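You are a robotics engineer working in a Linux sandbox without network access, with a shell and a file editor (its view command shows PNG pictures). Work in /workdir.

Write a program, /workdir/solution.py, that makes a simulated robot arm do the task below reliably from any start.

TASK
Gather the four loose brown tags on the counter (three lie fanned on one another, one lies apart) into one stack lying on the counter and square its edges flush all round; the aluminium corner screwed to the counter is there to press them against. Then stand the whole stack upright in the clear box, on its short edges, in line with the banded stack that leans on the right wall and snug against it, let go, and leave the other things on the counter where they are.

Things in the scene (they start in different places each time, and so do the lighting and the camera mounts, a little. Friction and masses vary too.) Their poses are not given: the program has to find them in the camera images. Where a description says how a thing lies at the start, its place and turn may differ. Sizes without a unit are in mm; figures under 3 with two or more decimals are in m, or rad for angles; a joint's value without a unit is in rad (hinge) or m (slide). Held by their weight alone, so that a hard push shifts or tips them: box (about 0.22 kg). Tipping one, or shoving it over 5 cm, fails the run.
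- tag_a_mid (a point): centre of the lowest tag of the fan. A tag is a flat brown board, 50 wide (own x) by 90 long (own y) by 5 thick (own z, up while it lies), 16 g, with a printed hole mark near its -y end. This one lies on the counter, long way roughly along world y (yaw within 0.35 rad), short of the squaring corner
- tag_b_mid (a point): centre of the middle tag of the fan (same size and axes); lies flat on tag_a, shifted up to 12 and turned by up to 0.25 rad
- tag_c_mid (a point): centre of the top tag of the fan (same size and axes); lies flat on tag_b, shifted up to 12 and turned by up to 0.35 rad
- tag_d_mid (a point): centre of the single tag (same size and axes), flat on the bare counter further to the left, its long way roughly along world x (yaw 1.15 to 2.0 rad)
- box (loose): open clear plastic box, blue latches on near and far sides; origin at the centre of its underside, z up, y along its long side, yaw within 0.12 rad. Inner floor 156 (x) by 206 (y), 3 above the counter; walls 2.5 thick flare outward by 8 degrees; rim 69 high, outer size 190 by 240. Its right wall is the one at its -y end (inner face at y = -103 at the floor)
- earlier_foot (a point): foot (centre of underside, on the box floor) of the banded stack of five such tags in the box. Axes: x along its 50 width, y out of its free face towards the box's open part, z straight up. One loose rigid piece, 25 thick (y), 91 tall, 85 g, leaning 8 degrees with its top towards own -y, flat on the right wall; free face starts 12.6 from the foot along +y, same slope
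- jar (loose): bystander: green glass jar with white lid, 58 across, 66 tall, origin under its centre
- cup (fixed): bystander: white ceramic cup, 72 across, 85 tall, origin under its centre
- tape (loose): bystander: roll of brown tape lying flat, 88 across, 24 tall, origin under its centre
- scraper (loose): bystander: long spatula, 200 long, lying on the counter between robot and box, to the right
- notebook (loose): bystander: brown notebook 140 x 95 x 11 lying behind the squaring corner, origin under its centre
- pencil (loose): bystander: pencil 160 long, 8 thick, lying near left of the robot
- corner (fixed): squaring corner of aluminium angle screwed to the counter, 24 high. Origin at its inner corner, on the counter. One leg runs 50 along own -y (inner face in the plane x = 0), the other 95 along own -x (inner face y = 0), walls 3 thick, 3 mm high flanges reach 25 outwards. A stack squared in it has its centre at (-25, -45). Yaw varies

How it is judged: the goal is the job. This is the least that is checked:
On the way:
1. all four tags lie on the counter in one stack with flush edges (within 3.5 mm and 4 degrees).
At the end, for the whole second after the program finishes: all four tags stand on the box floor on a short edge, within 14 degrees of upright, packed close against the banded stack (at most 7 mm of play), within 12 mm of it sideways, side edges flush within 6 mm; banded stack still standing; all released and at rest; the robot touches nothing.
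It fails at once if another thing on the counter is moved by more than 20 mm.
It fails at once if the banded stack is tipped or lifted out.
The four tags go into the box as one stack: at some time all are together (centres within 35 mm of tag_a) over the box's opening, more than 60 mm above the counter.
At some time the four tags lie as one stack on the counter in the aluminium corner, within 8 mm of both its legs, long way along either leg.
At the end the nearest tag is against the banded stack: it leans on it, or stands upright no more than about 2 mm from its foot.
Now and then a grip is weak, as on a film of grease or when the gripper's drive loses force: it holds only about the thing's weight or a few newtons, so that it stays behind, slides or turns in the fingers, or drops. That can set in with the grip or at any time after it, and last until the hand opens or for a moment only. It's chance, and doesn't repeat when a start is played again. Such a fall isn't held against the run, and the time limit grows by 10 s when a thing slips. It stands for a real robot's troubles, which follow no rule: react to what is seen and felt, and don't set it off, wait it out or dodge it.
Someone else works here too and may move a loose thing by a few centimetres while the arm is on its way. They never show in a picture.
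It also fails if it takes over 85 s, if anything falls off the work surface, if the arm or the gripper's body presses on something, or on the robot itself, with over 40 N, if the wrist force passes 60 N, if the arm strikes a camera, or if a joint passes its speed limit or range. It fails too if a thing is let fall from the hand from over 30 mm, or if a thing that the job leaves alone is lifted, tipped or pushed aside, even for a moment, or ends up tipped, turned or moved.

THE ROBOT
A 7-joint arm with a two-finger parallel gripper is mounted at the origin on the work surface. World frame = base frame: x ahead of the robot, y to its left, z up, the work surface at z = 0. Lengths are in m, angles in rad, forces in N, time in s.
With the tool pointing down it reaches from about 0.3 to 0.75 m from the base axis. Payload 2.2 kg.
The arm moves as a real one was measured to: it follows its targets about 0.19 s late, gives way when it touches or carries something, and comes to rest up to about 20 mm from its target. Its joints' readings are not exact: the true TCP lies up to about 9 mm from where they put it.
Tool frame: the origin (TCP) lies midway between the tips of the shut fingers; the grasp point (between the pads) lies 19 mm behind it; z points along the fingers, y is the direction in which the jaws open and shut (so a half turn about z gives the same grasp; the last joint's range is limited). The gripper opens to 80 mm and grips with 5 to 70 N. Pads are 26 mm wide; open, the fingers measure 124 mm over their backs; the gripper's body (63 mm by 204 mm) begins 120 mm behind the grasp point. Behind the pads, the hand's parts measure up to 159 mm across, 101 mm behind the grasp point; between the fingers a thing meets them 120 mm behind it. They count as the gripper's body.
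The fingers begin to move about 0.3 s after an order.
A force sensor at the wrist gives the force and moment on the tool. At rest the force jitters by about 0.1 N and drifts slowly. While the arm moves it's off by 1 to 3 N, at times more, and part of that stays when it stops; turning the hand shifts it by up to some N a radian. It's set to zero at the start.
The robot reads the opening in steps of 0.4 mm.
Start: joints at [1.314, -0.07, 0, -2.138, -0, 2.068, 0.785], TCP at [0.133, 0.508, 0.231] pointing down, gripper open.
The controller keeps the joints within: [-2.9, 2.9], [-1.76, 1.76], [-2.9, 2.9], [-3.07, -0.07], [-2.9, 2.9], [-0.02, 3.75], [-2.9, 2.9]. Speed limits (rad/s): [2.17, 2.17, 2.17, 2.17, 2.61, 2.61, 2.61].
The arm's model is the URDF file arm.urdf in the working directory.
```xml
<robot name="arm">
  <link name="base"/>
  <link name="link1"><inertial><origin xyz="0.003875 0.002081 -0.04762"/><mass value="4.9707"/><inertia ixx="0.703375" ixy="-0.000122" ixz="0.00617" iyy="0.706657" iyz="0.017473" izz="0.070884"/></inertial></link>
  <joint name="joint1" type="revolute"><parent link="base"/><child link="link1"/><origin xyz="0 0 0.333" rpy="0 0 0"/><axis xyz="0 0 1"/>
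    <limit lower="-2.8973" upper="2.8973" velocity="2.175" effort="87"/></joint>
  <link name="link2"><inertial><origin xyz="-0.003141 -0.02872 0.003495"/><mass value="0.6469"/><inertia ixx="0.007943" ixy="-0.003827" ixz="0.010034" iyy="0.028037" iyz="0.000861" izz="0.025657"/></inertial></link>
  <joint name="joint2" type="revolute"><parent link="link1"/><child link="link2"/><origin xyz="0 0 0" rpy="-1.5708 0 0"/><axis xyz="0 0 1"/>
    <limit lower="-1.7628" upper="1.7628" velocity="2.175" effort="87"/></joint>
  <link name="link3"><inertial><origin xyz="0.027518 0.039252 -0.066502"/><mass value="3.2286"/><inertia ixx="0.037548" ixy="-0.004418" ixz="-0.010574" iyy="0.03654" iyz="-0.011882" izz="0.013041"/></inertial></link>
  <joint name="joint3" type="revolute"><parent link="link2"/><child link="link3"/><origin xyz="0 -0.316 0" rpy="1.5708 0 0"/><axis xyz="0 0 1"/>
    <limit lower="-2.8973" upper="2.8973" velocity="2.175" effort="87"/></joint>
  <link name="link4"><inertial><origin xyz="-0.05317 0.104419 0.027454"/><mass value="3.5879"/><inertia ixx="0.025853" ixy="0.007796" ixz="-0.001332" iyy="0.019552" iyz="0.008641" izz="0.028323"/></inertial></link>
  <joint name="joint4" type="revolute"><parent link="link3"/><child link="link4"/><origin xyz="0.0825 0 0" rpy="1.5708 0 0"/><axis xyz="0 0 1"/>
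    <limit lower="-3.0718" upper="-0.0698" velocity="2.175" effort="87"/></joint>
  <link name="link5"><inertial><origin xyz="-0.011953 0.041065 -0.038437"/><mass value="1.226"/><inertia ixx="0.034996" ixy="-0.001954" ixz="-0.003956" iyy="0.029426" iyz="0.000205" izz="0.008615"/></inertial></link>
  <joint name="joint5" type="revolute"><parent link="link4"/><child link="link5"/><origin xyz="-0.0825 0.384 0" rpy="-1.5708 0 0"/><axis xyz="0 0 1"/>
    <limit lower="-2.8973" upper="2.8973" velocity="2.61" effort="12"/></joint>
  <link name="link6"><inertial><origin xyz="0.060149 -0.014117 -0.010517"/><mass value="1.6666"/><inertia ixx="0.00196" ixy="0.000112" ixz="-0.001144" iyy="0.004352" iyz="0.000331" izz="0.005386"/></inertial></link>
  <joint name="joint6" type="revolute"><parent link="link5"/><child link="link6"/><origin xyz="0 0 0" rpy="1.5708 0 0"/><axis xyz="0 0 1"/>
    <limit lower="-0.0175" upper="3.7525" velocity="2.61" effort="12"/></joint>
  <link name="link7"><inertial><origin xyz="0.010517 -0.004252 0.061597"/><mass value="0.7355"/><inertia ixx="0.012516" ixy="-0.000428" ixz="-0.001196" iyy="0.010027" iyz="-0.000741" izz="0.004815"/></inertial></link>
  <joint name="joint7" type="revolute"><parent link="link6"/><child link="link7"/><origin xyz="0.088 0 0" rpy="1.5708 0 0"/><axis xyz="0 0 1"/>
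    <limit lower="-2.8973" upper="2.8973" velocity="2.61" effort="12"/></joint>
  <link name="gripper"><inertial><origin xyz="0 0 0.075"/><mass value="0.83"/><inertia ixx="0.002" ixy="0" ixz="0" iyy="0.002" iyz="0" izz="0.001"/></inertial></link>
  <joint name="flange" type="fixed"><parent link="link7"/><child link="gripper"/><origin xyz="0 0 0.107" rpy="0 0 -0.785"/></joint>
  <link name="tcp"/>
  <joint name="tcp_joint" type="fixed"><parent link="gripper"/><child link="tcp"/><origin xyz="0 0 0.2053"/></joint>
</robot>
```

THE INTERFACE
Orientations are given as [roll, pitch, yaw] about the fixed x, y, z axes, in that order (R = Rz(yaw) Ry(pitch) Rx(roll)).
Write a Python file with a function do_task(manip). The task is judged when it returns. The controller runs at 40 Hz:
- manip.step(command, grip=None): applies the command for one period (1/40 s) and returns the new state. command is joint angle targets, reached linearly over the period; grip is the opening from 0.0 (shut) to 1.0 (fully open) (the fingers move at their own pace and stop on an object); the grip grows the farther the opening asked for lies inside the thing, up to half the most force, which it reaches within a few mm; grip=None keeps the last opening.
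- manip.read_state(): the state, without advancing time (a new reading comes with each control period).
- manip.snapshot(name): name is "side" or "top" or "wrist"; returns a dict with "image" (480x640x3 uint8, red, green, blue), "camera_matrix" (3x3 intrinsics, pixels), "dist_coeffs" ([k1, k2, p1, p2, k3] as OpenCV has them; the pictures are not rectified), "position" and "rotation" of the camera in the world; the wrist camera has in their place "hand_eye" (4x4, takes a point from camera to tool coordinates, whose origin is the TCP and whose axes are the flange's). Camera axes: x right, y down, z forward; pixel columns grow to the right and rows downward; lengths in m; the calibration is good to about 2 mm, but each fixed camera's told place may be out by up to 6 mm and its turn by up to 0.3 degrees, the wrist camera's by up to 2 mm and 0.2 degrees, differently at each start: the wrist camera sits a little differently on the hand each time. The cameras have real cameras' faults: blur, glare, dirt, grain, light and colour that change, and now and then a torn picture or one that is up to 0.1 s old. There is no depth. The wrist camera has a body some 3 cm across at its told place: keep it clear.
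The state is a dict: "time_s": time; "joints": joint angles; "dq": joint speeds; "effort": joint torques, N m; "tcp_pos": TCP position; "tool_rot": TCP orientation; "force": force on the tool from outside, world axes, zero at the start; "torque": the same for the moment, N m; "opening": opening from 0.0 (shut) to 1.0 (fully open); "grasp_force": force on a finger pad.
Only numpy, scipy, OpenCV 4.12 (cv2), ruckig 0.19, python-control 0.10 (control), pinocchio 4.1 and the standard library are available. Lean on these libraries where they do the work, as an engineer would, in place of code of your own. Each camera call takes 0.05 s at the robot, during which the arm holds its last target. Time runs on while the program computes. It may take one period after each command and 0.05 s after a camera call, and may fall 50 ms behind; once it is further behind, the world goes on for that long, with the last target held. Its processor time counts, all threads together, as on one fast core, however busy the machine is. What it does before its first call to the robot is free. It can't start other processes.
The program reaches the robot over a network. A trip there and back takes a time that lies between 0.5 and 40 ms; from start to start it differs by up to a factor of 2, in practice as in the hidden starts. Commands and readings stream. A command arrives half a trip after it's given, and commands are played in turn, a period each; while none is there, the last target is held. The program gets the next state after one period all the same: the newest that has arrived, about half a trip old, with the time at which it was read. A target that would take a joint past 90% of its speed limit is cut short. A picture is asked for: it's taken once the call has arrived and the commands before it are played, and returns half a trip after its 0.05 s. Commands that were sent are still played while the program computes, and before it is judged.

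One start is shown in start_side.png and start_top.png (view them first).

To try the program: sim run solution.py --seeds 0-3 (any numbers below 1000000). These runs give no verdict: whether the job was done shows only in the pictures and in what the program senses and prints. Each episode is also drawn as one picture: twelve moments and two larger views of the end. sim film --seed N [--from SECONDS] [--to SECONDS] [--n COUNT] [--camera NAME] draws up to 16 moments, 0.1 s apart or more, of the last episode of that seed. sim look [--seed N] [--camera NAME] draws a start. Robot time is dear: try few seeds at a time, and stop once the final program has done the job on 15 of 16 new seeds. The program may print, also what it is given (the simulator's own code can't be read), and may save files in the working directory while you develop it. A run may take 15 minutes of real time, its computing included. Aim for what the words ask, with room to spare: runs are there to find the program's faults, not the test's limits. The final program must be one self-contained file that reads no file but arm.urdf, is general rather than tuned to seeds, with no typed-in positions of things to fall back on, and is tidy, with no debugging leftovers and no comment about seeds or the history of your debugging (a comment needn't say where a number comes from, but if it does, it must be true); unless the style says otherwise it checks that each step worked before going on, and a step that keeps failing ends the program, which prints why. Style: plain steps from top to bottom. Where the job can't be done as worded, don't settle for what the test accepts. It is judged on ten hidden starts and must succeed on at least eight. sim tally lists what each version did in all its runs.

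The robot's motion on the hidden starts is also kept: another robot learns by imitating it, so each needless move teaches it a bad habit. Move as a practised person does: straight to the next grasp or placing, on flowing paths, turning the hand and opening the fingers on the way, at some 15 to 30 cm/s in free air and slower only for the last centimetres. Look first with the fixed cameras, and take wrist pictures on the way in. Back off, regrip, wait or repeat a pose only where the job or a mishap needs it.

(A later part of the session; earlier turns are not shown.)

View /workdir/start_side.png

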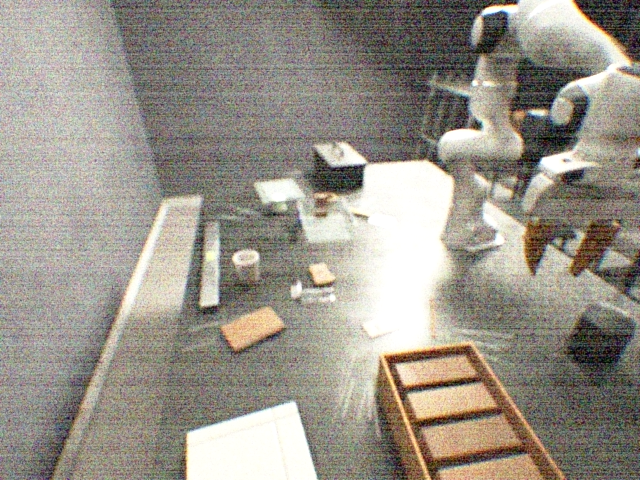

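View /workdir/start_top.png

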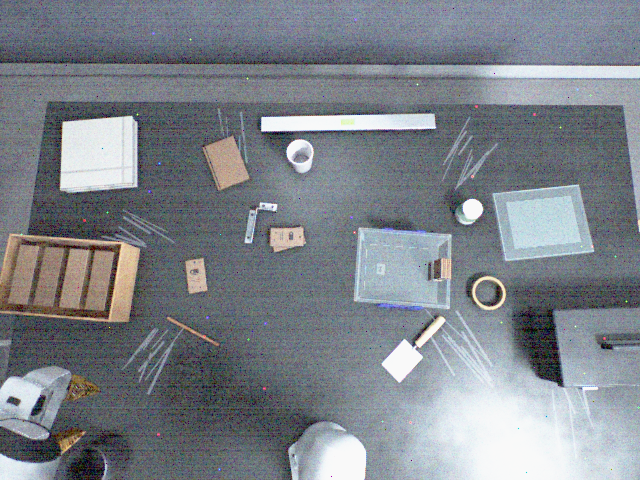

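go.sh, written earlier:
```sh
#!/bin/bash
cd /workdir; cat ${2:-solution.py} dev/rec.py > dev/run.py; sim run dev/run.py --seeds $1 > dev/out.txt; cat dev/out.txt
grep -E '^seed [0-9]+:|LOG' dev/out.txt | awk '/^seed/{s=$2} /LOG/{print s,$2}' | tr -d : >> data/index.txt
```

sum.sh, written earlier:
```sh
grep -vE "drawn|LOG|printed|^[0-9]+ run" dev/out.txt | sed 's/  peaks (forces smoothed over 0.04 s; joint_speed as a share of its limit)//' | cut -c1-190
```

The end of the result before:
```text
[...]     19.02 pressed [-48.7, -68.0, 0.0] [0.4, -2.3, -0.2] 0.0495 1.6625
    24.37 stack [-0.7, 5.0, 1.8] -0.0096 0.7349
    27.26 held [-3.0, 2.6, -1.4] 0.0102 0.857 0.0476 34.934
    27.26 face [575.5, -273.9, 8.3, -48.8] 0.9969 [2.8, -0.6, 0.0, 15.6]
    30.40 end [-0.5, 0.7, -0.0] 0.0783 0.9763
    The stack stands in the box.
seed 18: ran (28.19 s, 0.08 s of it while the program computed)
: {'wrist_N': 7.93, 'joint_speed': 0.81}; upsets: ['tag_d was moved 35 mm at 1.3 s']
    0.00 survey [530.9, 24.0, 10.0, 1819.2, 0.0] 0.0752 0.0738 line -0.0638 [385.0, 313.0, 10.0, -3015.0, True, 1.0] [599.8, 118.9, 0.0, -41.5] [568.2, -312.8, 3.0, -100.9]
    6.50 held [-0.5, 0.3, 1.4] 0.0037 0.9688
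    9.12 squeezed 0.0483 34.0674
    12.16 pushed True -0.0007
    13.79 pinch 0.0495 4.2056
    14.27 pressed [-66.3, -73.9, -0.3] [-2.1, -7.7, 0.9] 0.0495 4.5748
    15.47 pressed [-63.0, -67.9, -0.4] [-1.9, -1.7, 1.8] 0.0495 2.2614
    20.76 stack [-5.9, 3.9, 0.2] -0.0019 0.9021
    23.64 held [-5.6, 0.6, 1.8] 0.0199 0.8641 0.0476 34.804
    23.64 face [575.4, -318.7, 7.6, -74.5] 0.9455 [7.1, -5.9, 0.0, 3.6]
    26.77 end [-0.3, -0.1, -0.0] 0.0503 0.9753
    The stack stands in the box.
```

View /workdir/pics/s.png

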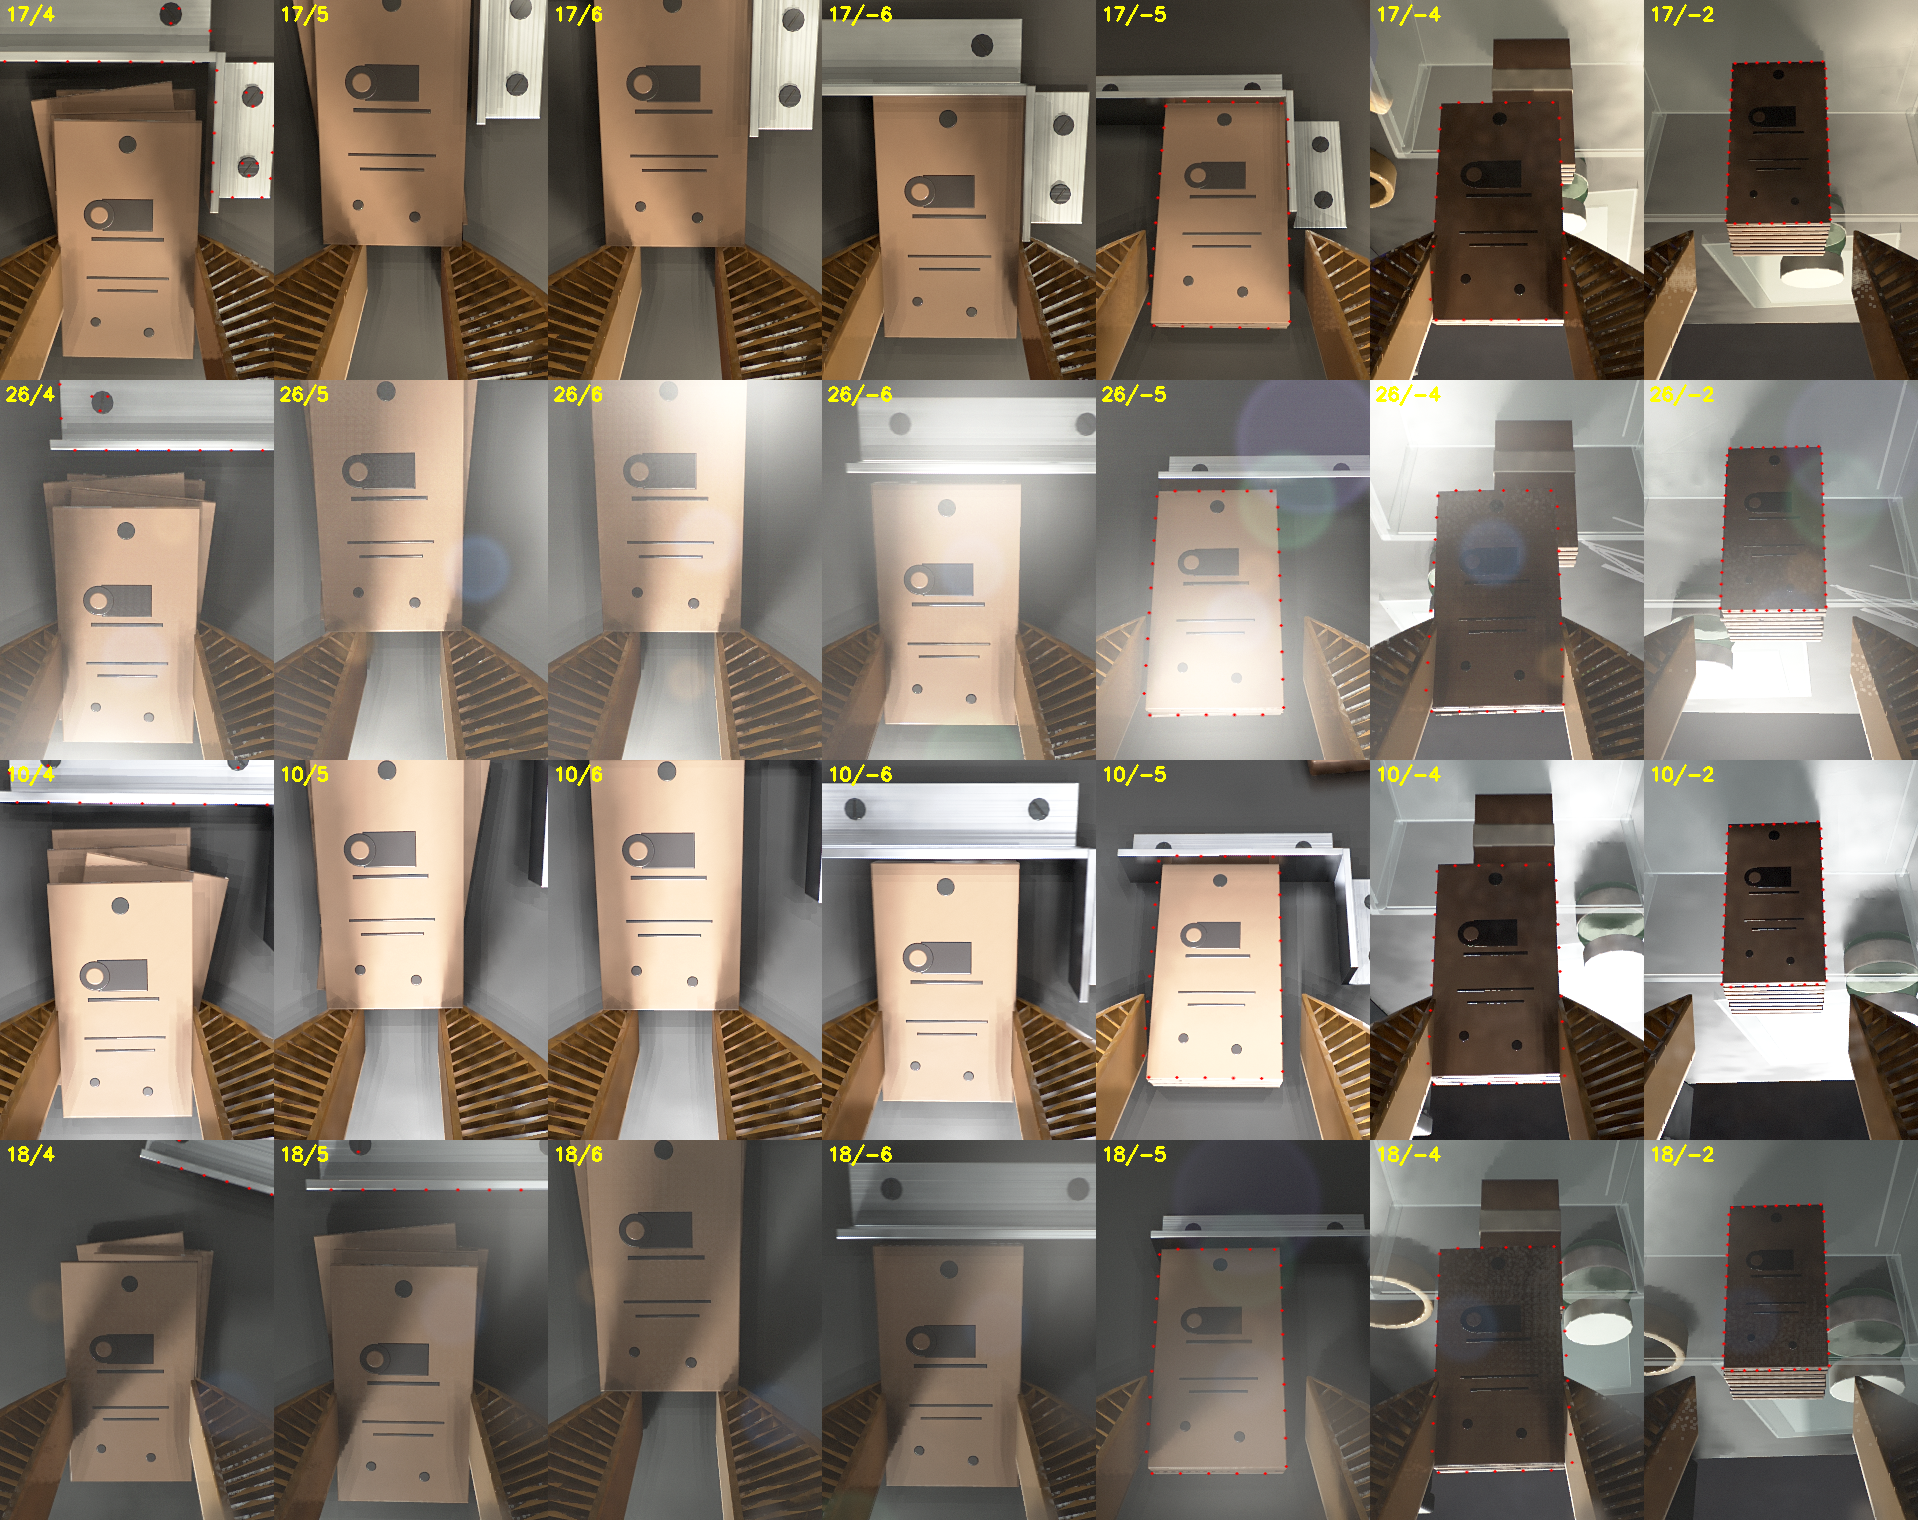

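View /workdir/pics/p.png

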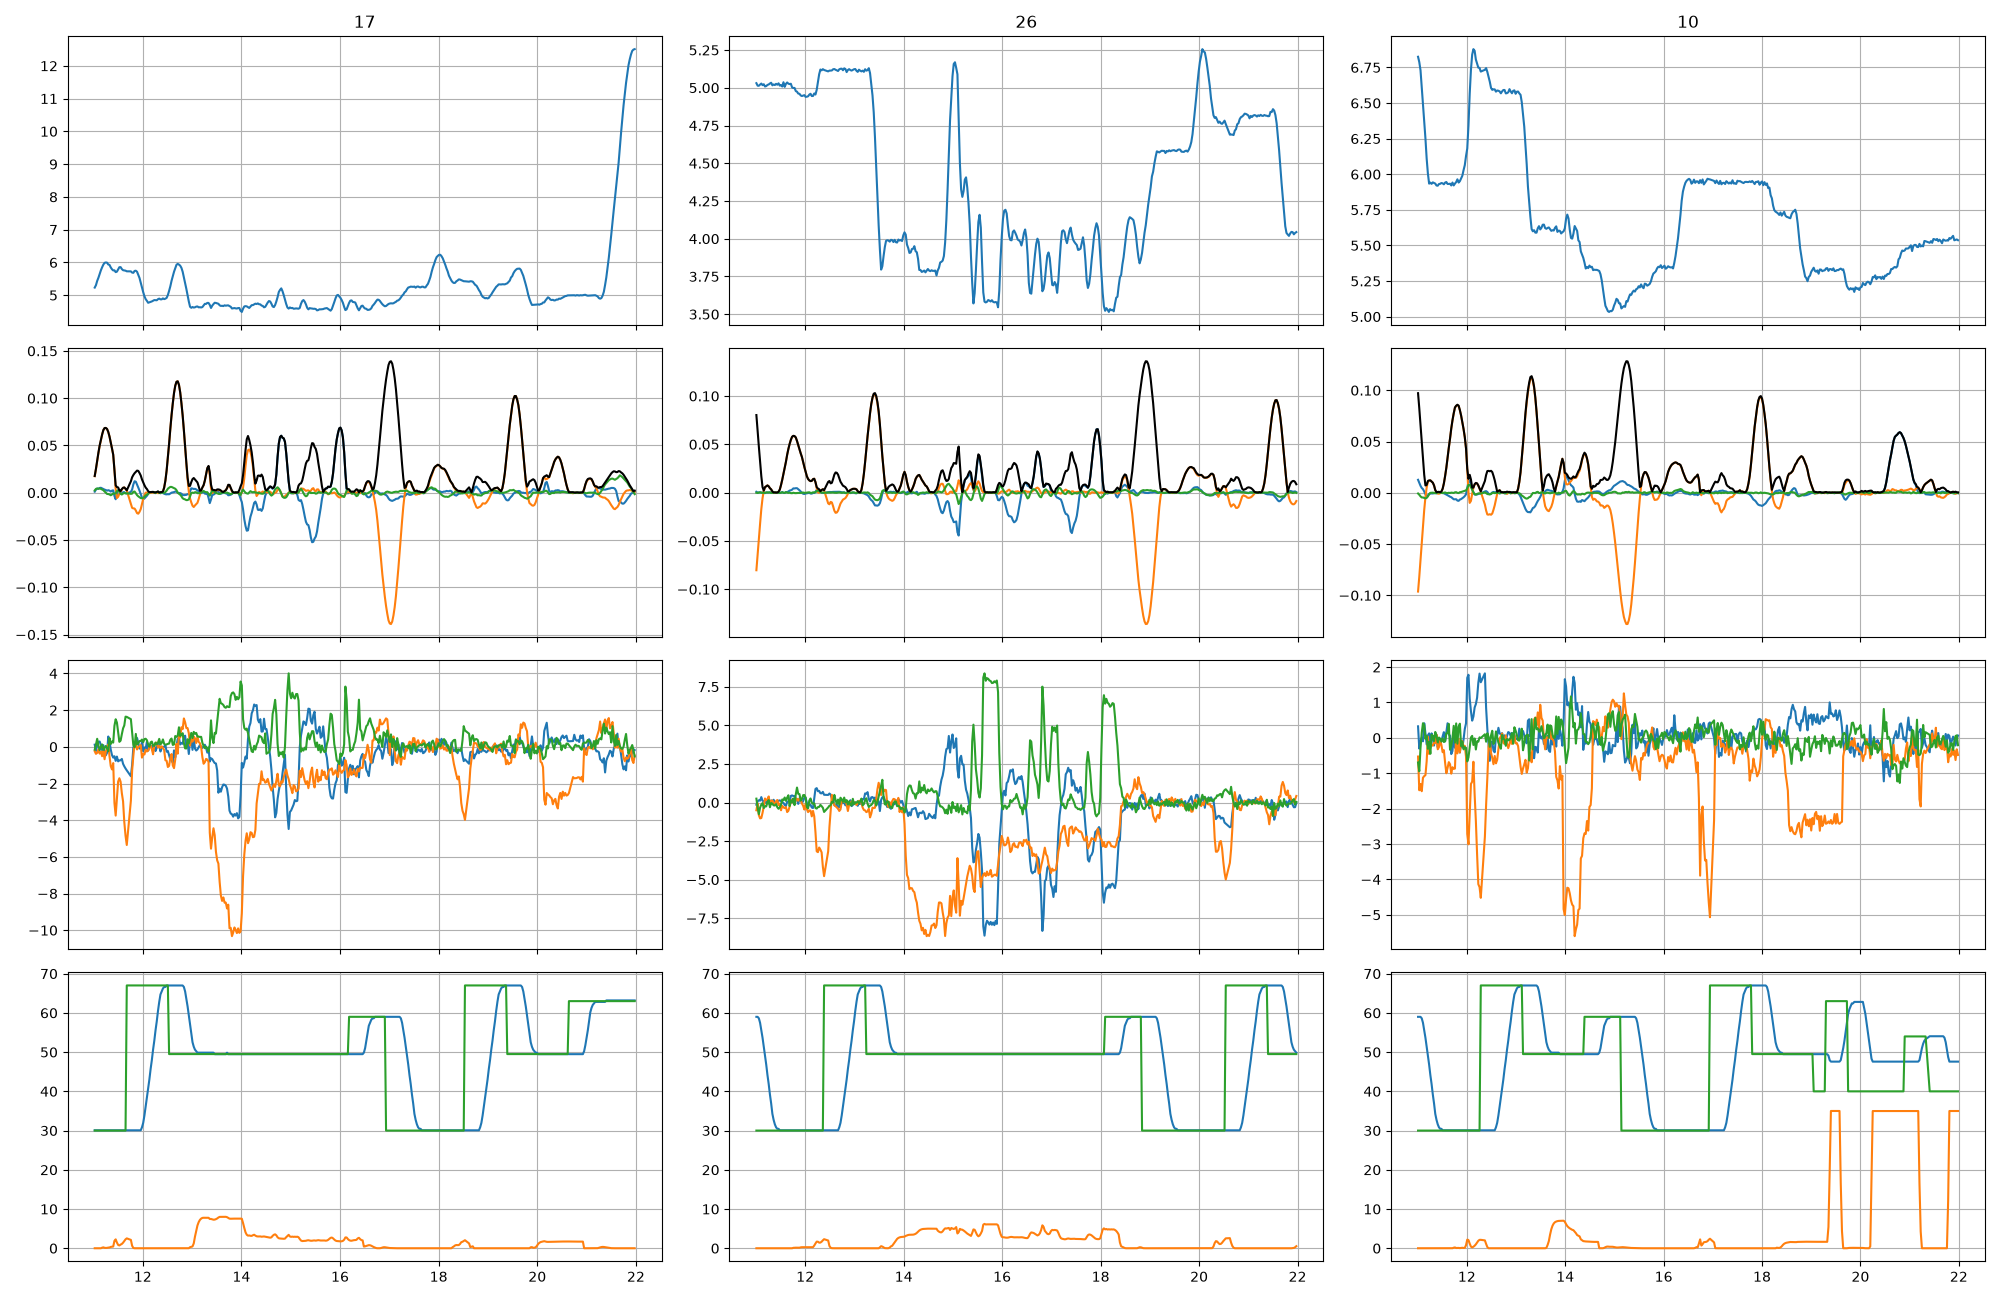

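```bash
cd /workdir && cat dev/main.py | sed -n 1,480p
```

```bash
cd /workdir && cat dev/main.py | sed -n '481,$p'
```

```bash
cd /workdir && cat dev/go.sh dev/sum.sh dev/ed.py dev/rec.py dev/tr.py; sim tally | tail -40
```

```text
"""Gather four tags, square them in the aluminium corner and stand them in the clear box.

Poses of things are (x, y, z, yaw); poses of the hand are (x, y, z, yaw, tilt). Units: m, rad, N, s.
A lying tag's pose is the middle of its upper face, with own x along its long way.
"""
from collections import deque, namedtuple

import cv2
import numpy as np
import pinocchio as pin
from scipy import ndimage

DT = 1 / 40
ATTEMPTS = 5

TAG_W, TAG_L, TAG_T = 0.050, 0.090, 0.005
STACK_T = 4 * TAG_T
LEAN = np.radians(8)
BOX_FLOOR = 0.003
FACE_IN_BOX = -0.0778       # own y of the lower edge of the banded stack's free face

WIDE, NARROW, PUSHING = 0.080, 0.063, 0.030     # finger openings
LIGHT, GENTLE, FIRM = 0.0495, 0.0488, 0.040     # openings that hold tags with about 3, 8 and 35 N
FINGER_HALF_WIDTH = 0.0145
FINGER_MOUNT = 0.038        # how far a finger's mount stands out behind its pad
TIP_CORNER = 0.0083         # a tilted fingertip meets the counter this far off its axis
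TAIL_GRIP = 0.032           # lying tags are gripped this far from their rear end
BESIDE_LEG = -0.067         # a finger behind this y of the corner is clear of its short leg
GRIP_TILT = 0.6             # shares the stack's quarter turn between picking and placing


class Mishap(Exception):
    """A step did not do what it should have."""


def require(condition, why):
    if not condition:
        raise Mishap(why)


# ---------------------------------------------------------------- geometry

def turn(yaw):
    c, s = np.cos(yaw), np.sin(yaw)
    return np.array([[c, -s, 0], [s, c, 0], [0, 0, 1]])


def place(pose, points):
    """World position of points given in the frame at pose."""
    return np.asarray(points) @ turn(pose[3]).T + pose[:3]


def local(pose, points):
    return (np.asarray(points) - pose[:3]) @ turn(pose[3])


def moved(pose, x=0.0, y=0.0, z=0.0):
    """The pose shifted along its own level axes."""
    return np.r_[place(pose, (x, y, z)), pose[3:]]


def at_height(pose, z):
    return np.r_[pose[:2], z, pose[3:]]


def heading(yaw, wanted):
    """Of the two headings along a line, the one closer to the wanted one."""
    return wanted + (yaw - wanted + np.pi / 2) % np.pi - np.pi / 2


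# ---------------------------------------------------------------- arm

MODEL = pin.buildModelFromUrdf("arm.urdf")
DATA = MODEL.createData()
TCP = MODEL.getFrameId("tcp")


def hand_rotation(pose):
    """Tool x heads along the yaw; the fingers point down, swung that way by the tilt."""
    return pin.rpy.rpyToMatrix(np.pi, -pose[4], pose[3])


def forward(q):
    pin.framesForwardKinematics(MODEL, DATA, q)
    return DATA.oMf[TCP].translation.copy(), DATA.oMf[TCP].rotation.copy()


def jacobian(q):
    return pin.computeFrameJacobian(MODEL, DATA, q, TCP, pin.LOCAL_WORLD_ALIGNED).copy()


def inverse(pose, q):
    """Joints near q that put the hand at pose. Joint 3 stays put."""
    free = [0, 1, 3, 4, 5, 6]
    goal, q = hand_rotation(pose), q.copy()
    for _ in range(3):
        p, R = forward(q)
        J = jacobian(q)[:, free]
        error = np.r_[pose[:3] - p, pin.log3(goal @ R.T)]
        q[free] += J.T @ np.linalg.solve(J @ J.T + 1e-5 * np.eye(6), error)
    return np.clip(q, MODEL.lowerPositionLimit + 0.08, MODEL.upperPositionLimit - 0.08)


class Arm:
    """Follows a sum of overlapping minimum-jerk strokes of the hand's pose.

    The joint targets lead the path by what the arm's springs need to overcome its
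    inertia, damping, friction and sag. The figures are fitted to its joint torques.
    """

    JOINT_K = np.diag([40.0, 30, 50, 25, 35, 25, 10])
    JOINT_D = np.diag([4.4, 6.5, 5.9, 5.3, 3.1, 2, 1])
    FLANGE_K = np.diag([400.0] * 3 + [15.0] * 3)
    FLANGE_D = np.diag([37.0] * 3 + [2.0] * 3)
    ROTORS = np.diag([0.18, 0.14, 0.11, 0.11, 0.06, 0.05, 0.04])
    FRICTION = np.array([0.72, 1.0, 0.66, 0.74, 0.78, 0.59, 0.35])
    TORQUE_BIAS = np.array([0, 0.19, 0.19, -0.48, 0.07, 0.05, 0])
    EXTRA_WEIGHT = 4.2
    LEAD = 3 * DT

    def __init__(self, manip):
        self.manip = manip
        self.state = manip.read_state()
        self.q = np.array(self.state["joints"])
        self.forces = deque([self.state["force"]] * 6, maxlen=6)
        self.clock = 0.0
        self.trim = np.zeros(7)
        self.opening = WIDE
        self.holding = False
        self.guarded = True
        self.home = self.pose()
        self.halt()

    def pose(self):
        p, R = forward(np.array(self.state["joints"]))
        yaw = (np.arctan2(R[0, 1], -R[1, 1]) + 2.6) % (2 * np.pi) - 2.6
        return np.r_[p, yaw, np.arctan2(R[2, 0], -R[2, 2])]

    def gap(self):
        return self.state["opening"] * WIDE

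    def goal(self):
        return self.base + sum(step for _, _, step in self.strokes)

    def reference(self, t):
        pose = self.base.copy()
        for start, duration, step in self.strokes:
            u = min(max((t - start) / duration, 0.0), 1.0)
            pose += step * u**3 * (10 - 15 * u + 6 * u * u)
        if self.drift:
            start, velocity = self.drift
            pose[:3] += velocity * (np.hypot(max(t - start, 0.0), 0.1) - 0.1)
        return pose

    def joint_target(self):
        self.q = inverse(self.reference(self.clock), self.q)
        error = self.q - self.state["joints"]
        last, q, coming = (inverse(self.reference(self.clock + self.LEAD + k * DT), self.q) for k in (-1, 0, 1))
        dq, ddq = (coming - last) / (2 * DT), (coming - 2 * q + last) / DT**2
        J, axis = jacobian(q), forward(q)[1][:, 2]
        flange, centre = J.copy(), J.copy()
        flange[:3] += pin.skew(0.2053 * axis) @ J[3:]
        centre[:3] += pin.skew(0.07 * axis) @ J[3:]
        K = self.JOINT_K + flange.T @ self.FLANGE_K @ flange
        D = self.JOINT_D + flange.T @ self.FLANGE_D @ flange
        if not self.drift and np.linalg.norm(self.state["force"]) < 5:
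            self.trim += DT * K @ np.clip(error, -0.003, 0.003)
        torque = ((pin.crba(MODEL, DATA, q) + self.ROTORS) @ ddq + D @ dq
                  + self.FRICTION * np.tanh((dq + 8 * error) / 0.008)
                  + self.EXTRA_WEIGHT * centre[2] + self.TORQUE_BIAS + self.trim)
        return q + error + np.linalg.solve(K, torque)

    def tick(self):
        """One control period, watching for a knock and for an emptied hand."""
        before = self.state["time_s"]
        self.state = self.manip.read_state()
        self.clock += min(self.state["time_s"] - before, 0.1)
        self.state = self.manip.step(self.joint_target(), self.opening / WIDE)
        self.clock += DT
        self.forces.append(self.state["force"])
        if self.guarded and np.linalg.norm(self.state["force"]) > 22:
            self.halt()
            raise Mishap("the hand ran into something")
        if self.holding and self.gap() < FIRM + 0.003:
            self.holding = False
            raise Mishap("the fingers lost what they held")

    def halt(self):
        self.base, self.strokes, self.drift = self.pose(), [], None

    def start(self, pose, duration=None):
        """Begin a stroke from the present goal to pose, on top of the strokes still running."""
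        step = pose - self.goal()
        reach = np.linalg.norm(step[:3])
        if duration is None:
            duration = max(0.3 + np.sqrt(reach) + 3 * reach, 0.4 + 0.8 * abs(step[3]), 0.4 + 1.1 * abs(step[4]))
        self.strokes.append((self.clock + self.LEAD, duration, step))

    def wait(self, seconds):
        end = self.clock + seconds - DT / 2
        while self.clock < end:
            self.tick()

    def finish(self, early=0.0):
        """Run the strokes to their end, or until early seconds before it."""
        self.wait(max([start + duration for start, duration, _ in self.strokes], default=0) - self.clock - early)

    def creep(self, velocity, distance, force):
        """Run the strokes out into a slow steady move. True if the force is met within the distance."""
        self.finish(early=0.3)
        speed = np.linalg.norm(velocity)
        direction = np.array(velocity) / speed
        free, intended = np.mean(self.forces, 0), self.goal()
        self.drift = (self.clock + self.LEAD, direction * speed)
        end = self.clock + 0.3 + (distance + 0.015) / speed
        felt, travelled = False, -np.inf
        while not felt and travelled < distance and self.clock < end:
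            self.tick()
            felt = (free - (self.forces[-1] + self.forces[-2]) / 2) @ direction > force
            travelled = direction @ (self.pose() - intended)[:3]
        intended[:3] += direction * travelled
        self.base, self.strokes, self.drift = intended, [], None
        return felt

    def touch_down(self, distance):
        """Lower the hand onto what is below and ease off it. Gives the height of contact."""
        require(self.creep((0, 0, -0.022), distance, 3.2), "nothing was felt under the hand")
        self.base[2] += 0.0008
        return self.base[2]

    def open(self, opening):
        """Order an opening; the fingers set off about 0.3 s later."""
        self.opening, self.holding = opening, False
        self.tick()

    def wait_until(self, condition, timeout=1.5):
        end = self.clock + timeout
        while not condition() and self.clock < end:
            self.tick()
        return condition()

    def wait_for_gap(self, gap):
        """Wait until the fingers, on their way to the opening ordered, have passed gap."""
        require(self.wait_until(lambda: (self.gap() - gap) * (self.opening - gap) > 0), "the fingers are blocked")

    def wait_for_grip(self):
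        """Wait for a firm hold on the tags' sides. A grip that feels weak is taken anew."""
        for retry in (True, False):
            self.wait_until(lambda: self.gap() < TAG_W + 0.001, timeout=1.2)
            if self.wait_until(lambda: self.state["grasp_force"] > 25, timeout=0.2) or not retry:
                break
            self.open(NARROW)
            self.wait_for_gap(NARROW - 0.006)
            self.open(FIRM)
        self.wait(0.05)
        require(FIRM + 0.003 < self.gap() < TAG_W + 0.001, "the fingers did not close on the tags' sides")
        self.holding = True

    def top_view(self, count=1):
        shots = [self.manip.snapshot("top") for _ in range(count)]
        shot = dict(shots[0], image=np.mean([s["image"] for s in shots], 0, np.float32).astype(np.uint8))
        return View(shot, shot["position"], pin.rpy.rpyToMatrix(np.array(shot["rotation"])))

    def wrist_view(self):
        before = self.manip.read_state()
        shot = self.manip.snapshot("wrist")
        after = self.manip.read_state()
        share = np.clip(1 - 0.045 / max(after["time_s"] - before["time_s"], 0.01), 0, 1)
        p, R = forward(before["joints"] + share * (after["joints"] - before["joints"]))
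        return WristView(shot, p, R, self.gap())


# ---------------------------------------------------------------- pictures

def outline(*paths, spacing=0.005):
    """Short edge pieces, shape (n, 2, 3), along polylines given in mm."""
    pieces = []
    for path in paths:
        path = np.array(path, float) / 1000
        for a, b in zip(path, path[1:]):
            ends = np.linspace(a, b, max(1, round(np.linalg.norm(b - a) / spacing)) + 1)
            pieces.extend(zip(ends, ends[1:]))
    return np.array(pieces)


def rectangle(x, y, z):
    return [(x, y, z), (-x, y, z), (-x, -y, z), (x, -y, z), (x, y, z)]


def circle(x, y, z, radius, sides):
    return [(x + radius * np.cos(a), y + radius * np.sin(a), z) for a in np.linspace(0, 2 * np.pi, sides + 1)]


def on_face(*points):
    """Points given across and up a leaning tag, from the middle of its lower edge."""
    return [(x, -up * np.sin(LEAN), up * np.cos(LEAN)) for x, up in points]


TAG_EDGES = outline(rectangle(45, 25, 0))
RIM_EDGES = outline(rectangle(95, 120, 69), spacing=0.012)
CORNER_EDGES = outline([(-95, 8, 3), (-95, 25, 3), (0, 25, 3), (0, 8, 3)],
                       [(8, 0, 3), (25, 0, 3), (25, -50, 3), (8, -50, 3)],
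                       [(-95, 0, 24), (0, 0, 24), (0, -50, 24)],
                       *(circle(x, y, 4, 3.7, 6) for x, y in [(-81, 16.5), (-14, 16.5), (16.5, -12), (16.5, -38)]))
CUP_EDGES = outline(circle(0, 0, 85, 36, 32), spacing=0.01)
FACE_EDGES = outline(on_face((-25, 90), (-25, 0), (25, 0), (25, 90), (-25, 90)), spacing=0.003)
FOOT_EDGES = outline(on_face((-25, 45), (-25, 0), (25, 0), (25, 45)), spacing=0.003)
BAND_EDGES = outline(on_face((-25, 23), (25, 23)), on_face((-25, 39), (25, 39)), spacing=0.006)
FINGER = np.array([(x, y, z) for x in (-0.014, 0.014) for y, z in
                   [(0, 0), (0.003, 0), (0.018, -0.03), (0.03, -0.06), (0.04, -0.085), (0.038, -0.12), (0, -0.12)]])


def brownness(image):
    red, blue = image[..., 0].astype(np.float32), image[..., 2].astype(np.float32)
    return (red - blue) / (red + blue + 40)


class View:
    """A picture with its camera's pose, and a mask of the pixels that show the scene."""

    def __init__(self, shot, position, rotation):
        self.K, self.image = shot["camera_matrix"], shot["image"]
        if np.any(shot["dist_coeffs"]):
            self.image = cv2.undistort(self.image, self.K, shot["dist_coeffs"])
        self.position, self.rotation = position, rotation
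        self.clear = np.ones(self.image.shape[:2], np.uint8)

    def project(self, points):
        p = (points - self.position) @ self.rotation @ self.K.T
        return p[..., :2] / p[..., 2:]

    def on_plane(self, pixel, z):
        ray = self.rotation @ np.linalg.solve(self.K, np.r_[pixel, 1])
        return self.position + ray * (z - self.position[2]) / ray[2]

    def hide(self, points, margin):
        hull = cv2.convexHull(self.project(points).round().astype(np.int32))
        cv2.fillConvexPoly(self.clear, hull, 0)
        cv2.polylines(self.clear, [hull], True, 0, 2 * margin)

    def edge_pixels(self, edges, pose):
        ends = self.project(place(pose, edges))
        along = ends[:, 1] - ends[:, 0]
        along /= np.linalg.norm(along, axis=1, keepdims=True)
        return ends.mean(1), along[:, ::-1] * (1, -1)

    def edge_field(self, low, size, shrink, brown):
        """Cosine and sine of twice the edge direction in a window, fading where there is no edge."""
        warp = np.array([[shrink, 0, low[0]], [0, shrink, low[1]]])
        flags = cv2.INTER_LINEAR | cv2.WARP_INVERSE_MAP
        image = cv2.blur(self.image, (3, 3)) if shrink > 1 else self.image
        window = cv2.warpAffine(image, warp, size, flags=flags, borderMode=cv2.BORDER_REPLICATE)
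        window = cv2.GaussianBlur(window.astype(np.float32), (0, 0), 0.8)
        clear = cv2.erode(cv2.warpAffine(self.clear, warp, size, flags=flags), np.ones((3, 3)))
        cos2 = sin2 = 0
        for layer in (window, 700 * brownness(window)) if brown else (window,):
            gx, gy = cv2.Sobel(layer, -1, 1, 0, scale=1 / 8), cv2.Sobel(layer, -1, 0, 1, scale=1 / 8)
            xx, xy, yy = (g if g.ndim == 2 else cv2.transform(g, np.ones((1, 3))) for g in (gx * gx, gx * gy, gy * gy))
            weight = clear / (xx + yy + 40 + 4 * np.median((xx + yy)[::4, ::4]))
            cos2, sin2 = cos2 + (xx - yy) * weight, sin2 + 2 * xy * weight
        return cv2.GaussianBlur(cos2, (0, 0), 1.0), cv2.GaussianBlur(sin2, (0, 0), 1.0)

    def search(self, edges, guess, reach, turns, shrink=1, brown=False):
        """The pose within reach of the guess at which most model edges lie on picture edges.

        With brown, the borders of brown areas count double, so shadows and reflections count less.
        """
        middle = edges.mean((0, 1))
        centre = place(guess, middle)
        r = int(reach * self.K[0, 0] / np.linalg.norm(centre - self.position) / shrink) + 1
        poses = [np.r_[centre - turn(guess[3] + t) @ middle, guess[3] + t] for t in turns]
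        drawn = [self.edge_pixels(edges, pose) for pose in poses]
        every = np.vstack([pixels for pixels, _ in drawn])
        low = every.min(0) - (r + 2) * shrink
        size = tuple(((every.max(0) - low) / shrink).astype(int) + r + 3)
        cos2, sin2 = self.edge_field(low, size, shrink, brown)
        results = []
        for pose, (pixels, normals) in zip(poses, drawn):
            score = np.zeros((2 * r + 1, 2 * r + 1), np.float32)
            for (u, v), (nx, ny) in zip(np.round((pixels - low) / shrink).astype(int).tolist(), normals.tolist()):
                window = np.s_[v - r:v + r + 1, u - r:u + r + 1]
                score += cos2[window] * (nx * nx - ny * ny) + sin2[window] * (2 * nx * ny)
            _, top, _, where = cv2.minMaxLoc(score)
            found = self.on_plane(self.project(centre) + (np.array(where) - r) * shrink, centre[2])
            results.append((top, pose + np.r_[found - centre, 0]))
        return max(results, key=lambda result: result[0])[1]

    def nearest_edges(self, pixels, normals, span):
        """The best picture edge along each normal: offset, strength (0 to 1), whether in sight."""
        steps = np.arange(-span - 1.5, span + 2)
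        lines = (pixels[:, None] + normals[:, None] * steps[:, None]).astype(np.float32)
        side = (normals[:, None, ::-1] * (1, -1)).astype(np.float32)
        colours = np.mean([cv2.remap(self.image, lines + k * side, None, cv2.INTER_LINEAR) for k in (-1, 0, 1)], 0)
        seen = cv2.remap(self.clear, lines, None, cv2.INTER_NEAREST).all(1)
        contrast = np.linalg.norm(np.diff(colours, axis=1), axis=2)
        peak = (contrast[:, 1:-1] * np.exp(-0.5 * (np.arange(-span, span + 1) / span) ** 2)).argmax(1)
        before, top, after = (contrast[np.arange(len(pixels)), peak + k] for k in range(3))
        return peak - span + (after - before) / (before + top + after + 1e-6), seen * top**2 / (top**2 + 6**2), seen

    def fit(self, edges, guess, height_play=1e-5, spans=(6, 4, 3)):
        """Refine a pose on the picture's edges. Also gives the share of model edges found."""
        pose, middles = guess.copy(), edges.mean(1)
        prior = (0.7 / np.array([0.02, 0.02, height_play, 0.2])) ** 2
        for span in spans:
            pixels, normals = self.edge_pixels(edges, pose)
            offsets, strength, seen = self.nearest_edges(pixels, normals, span)
            for _ in range(3):
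                now, *nudged = (np.sum((self.project(place(pose + d, middles)) - pixels) * normals, 1)
                                for d in 1e-4 * np.eye(5, 4, -1))
                J, miss = (np.array(nudged) - now) / 1e-4, offsets - now
                weight = strength / (1 + (3 * miss / span) ** 2)
                pose += np.linalg.solve(J * weight @ J.T + np.diag(prior), J * weight @ miss + prior * (guess - pose))
        return pose, np.sum(strength * (np.abs(miss) < self.TOLERANCE)) / max(seen.sum(), len(seen) / 4)

    TOLERANCE = 1.3


class WristView(View):
    """A wrist picture taken with the tool at p, R. The fingers are masked."""

    TOLERANCE = 2.0

    def __init__(self, shot, p, R, gap):
        super().__init__(shot, p + R @ shot["hand_eye"][:3, 3], R @ shot["hand_eye"][:3, :3])
        self.shot, self.gap, self.p, self.R = shot, gap, p, R
        for side in (-1, 1):
            self.hide(p + ((FINGER + (0, gap / 2, 0)) * (1, side, 1)) @ R.T, margin=2)

    def held(self, hand, top, thickness):
        """Fit the top one of the tags in the hand, as placed when the hand took them, and mask them."""
        then = WristView(self.shot, hand[:3], hand_rotation(hand), self.gap)
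        top, match = then.fit(TAG_EDGES, then.search(TAG_EDGES, top, 0.01, [0], 2), 0.002)
        DB(then, (TAG_EDGES, top))  #D
        block = [(x, y, z) for x in (-TAG_L / 2, TAG_L / 2) for y in (-TAG_W / 2, TAG_W / 2) for z in (0, -thickness)]
        self.hide(self.p + (place(top, block) - hand[:3]) @ hand_rotation(hand) @ self.R.T, margin=3)
        return top, match


class Plan:
    """A picture redrawn as a map of the level plane through centre."""

    def __init__(self, view, centre, size, cell):
        self.cell, self.z = cell, centre[2]
        self.origin = np.array(centre[:2]) - np.array(size) / 2
        shape = tuple(int(s / cell) for s in size)
        square = np.float32([(0, 0), (shape[0], 0), shape, (0, shape[1])])
        H = cv2.getPerspectiveTransform(square, view.project(self.world(square)).astype(np.float32))
        self.image = cv2.warpPerspective(view.image, H, shape, flags=cv2.INTER_LINEAR | cv2.WARP_INVERSE_MAP,
                                         borderMode=cv2.BORDER_REPLICATE)

    def world(self, cells):
        return np.c_[self.origin + np.asarray(cells) * self.cell, np.full(len(cells), self.z)]

    def cells(self, points):
        return np.round((points[:, :2] - self.origin) / self.cell).astype(np.int32)

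    def points(self, mask):
        return self.world(np.argwhere(mask)[:, ::-1])

    def blur(self, image, metres):
        return cv2.GaussianBlur(image.astype(np.float32), (0, 0), metres / self.cell)


class Patch:
    """A brown area: its points, its size, and its middle with the heading of its long way."""

    def __init__(self, plan, mask, warmth):
        self.points, self.warmth = plan.points(mask), warmth
        self.area = len(self.points) * plan.cell**2
        spread, axes = np.linalg.eigh(np.cov(self.points[:, :2].T))
        self.width, self.length = np.sqrt(12 * spread)
        self.pose = np.r_[self.points.mean(0), np.arctan2(axes[1, 1], axes[0, 1])]
        self.top, self.match = None, 0.0

    def is_neat(self):
        """Shaped like tags that lie on one another closely enough for one grip."""
        return (0.04 < self.width < 0.072 and 0.075 < self.length < 0.122
                and self.area > 0.8 * self.width * self.length)
```

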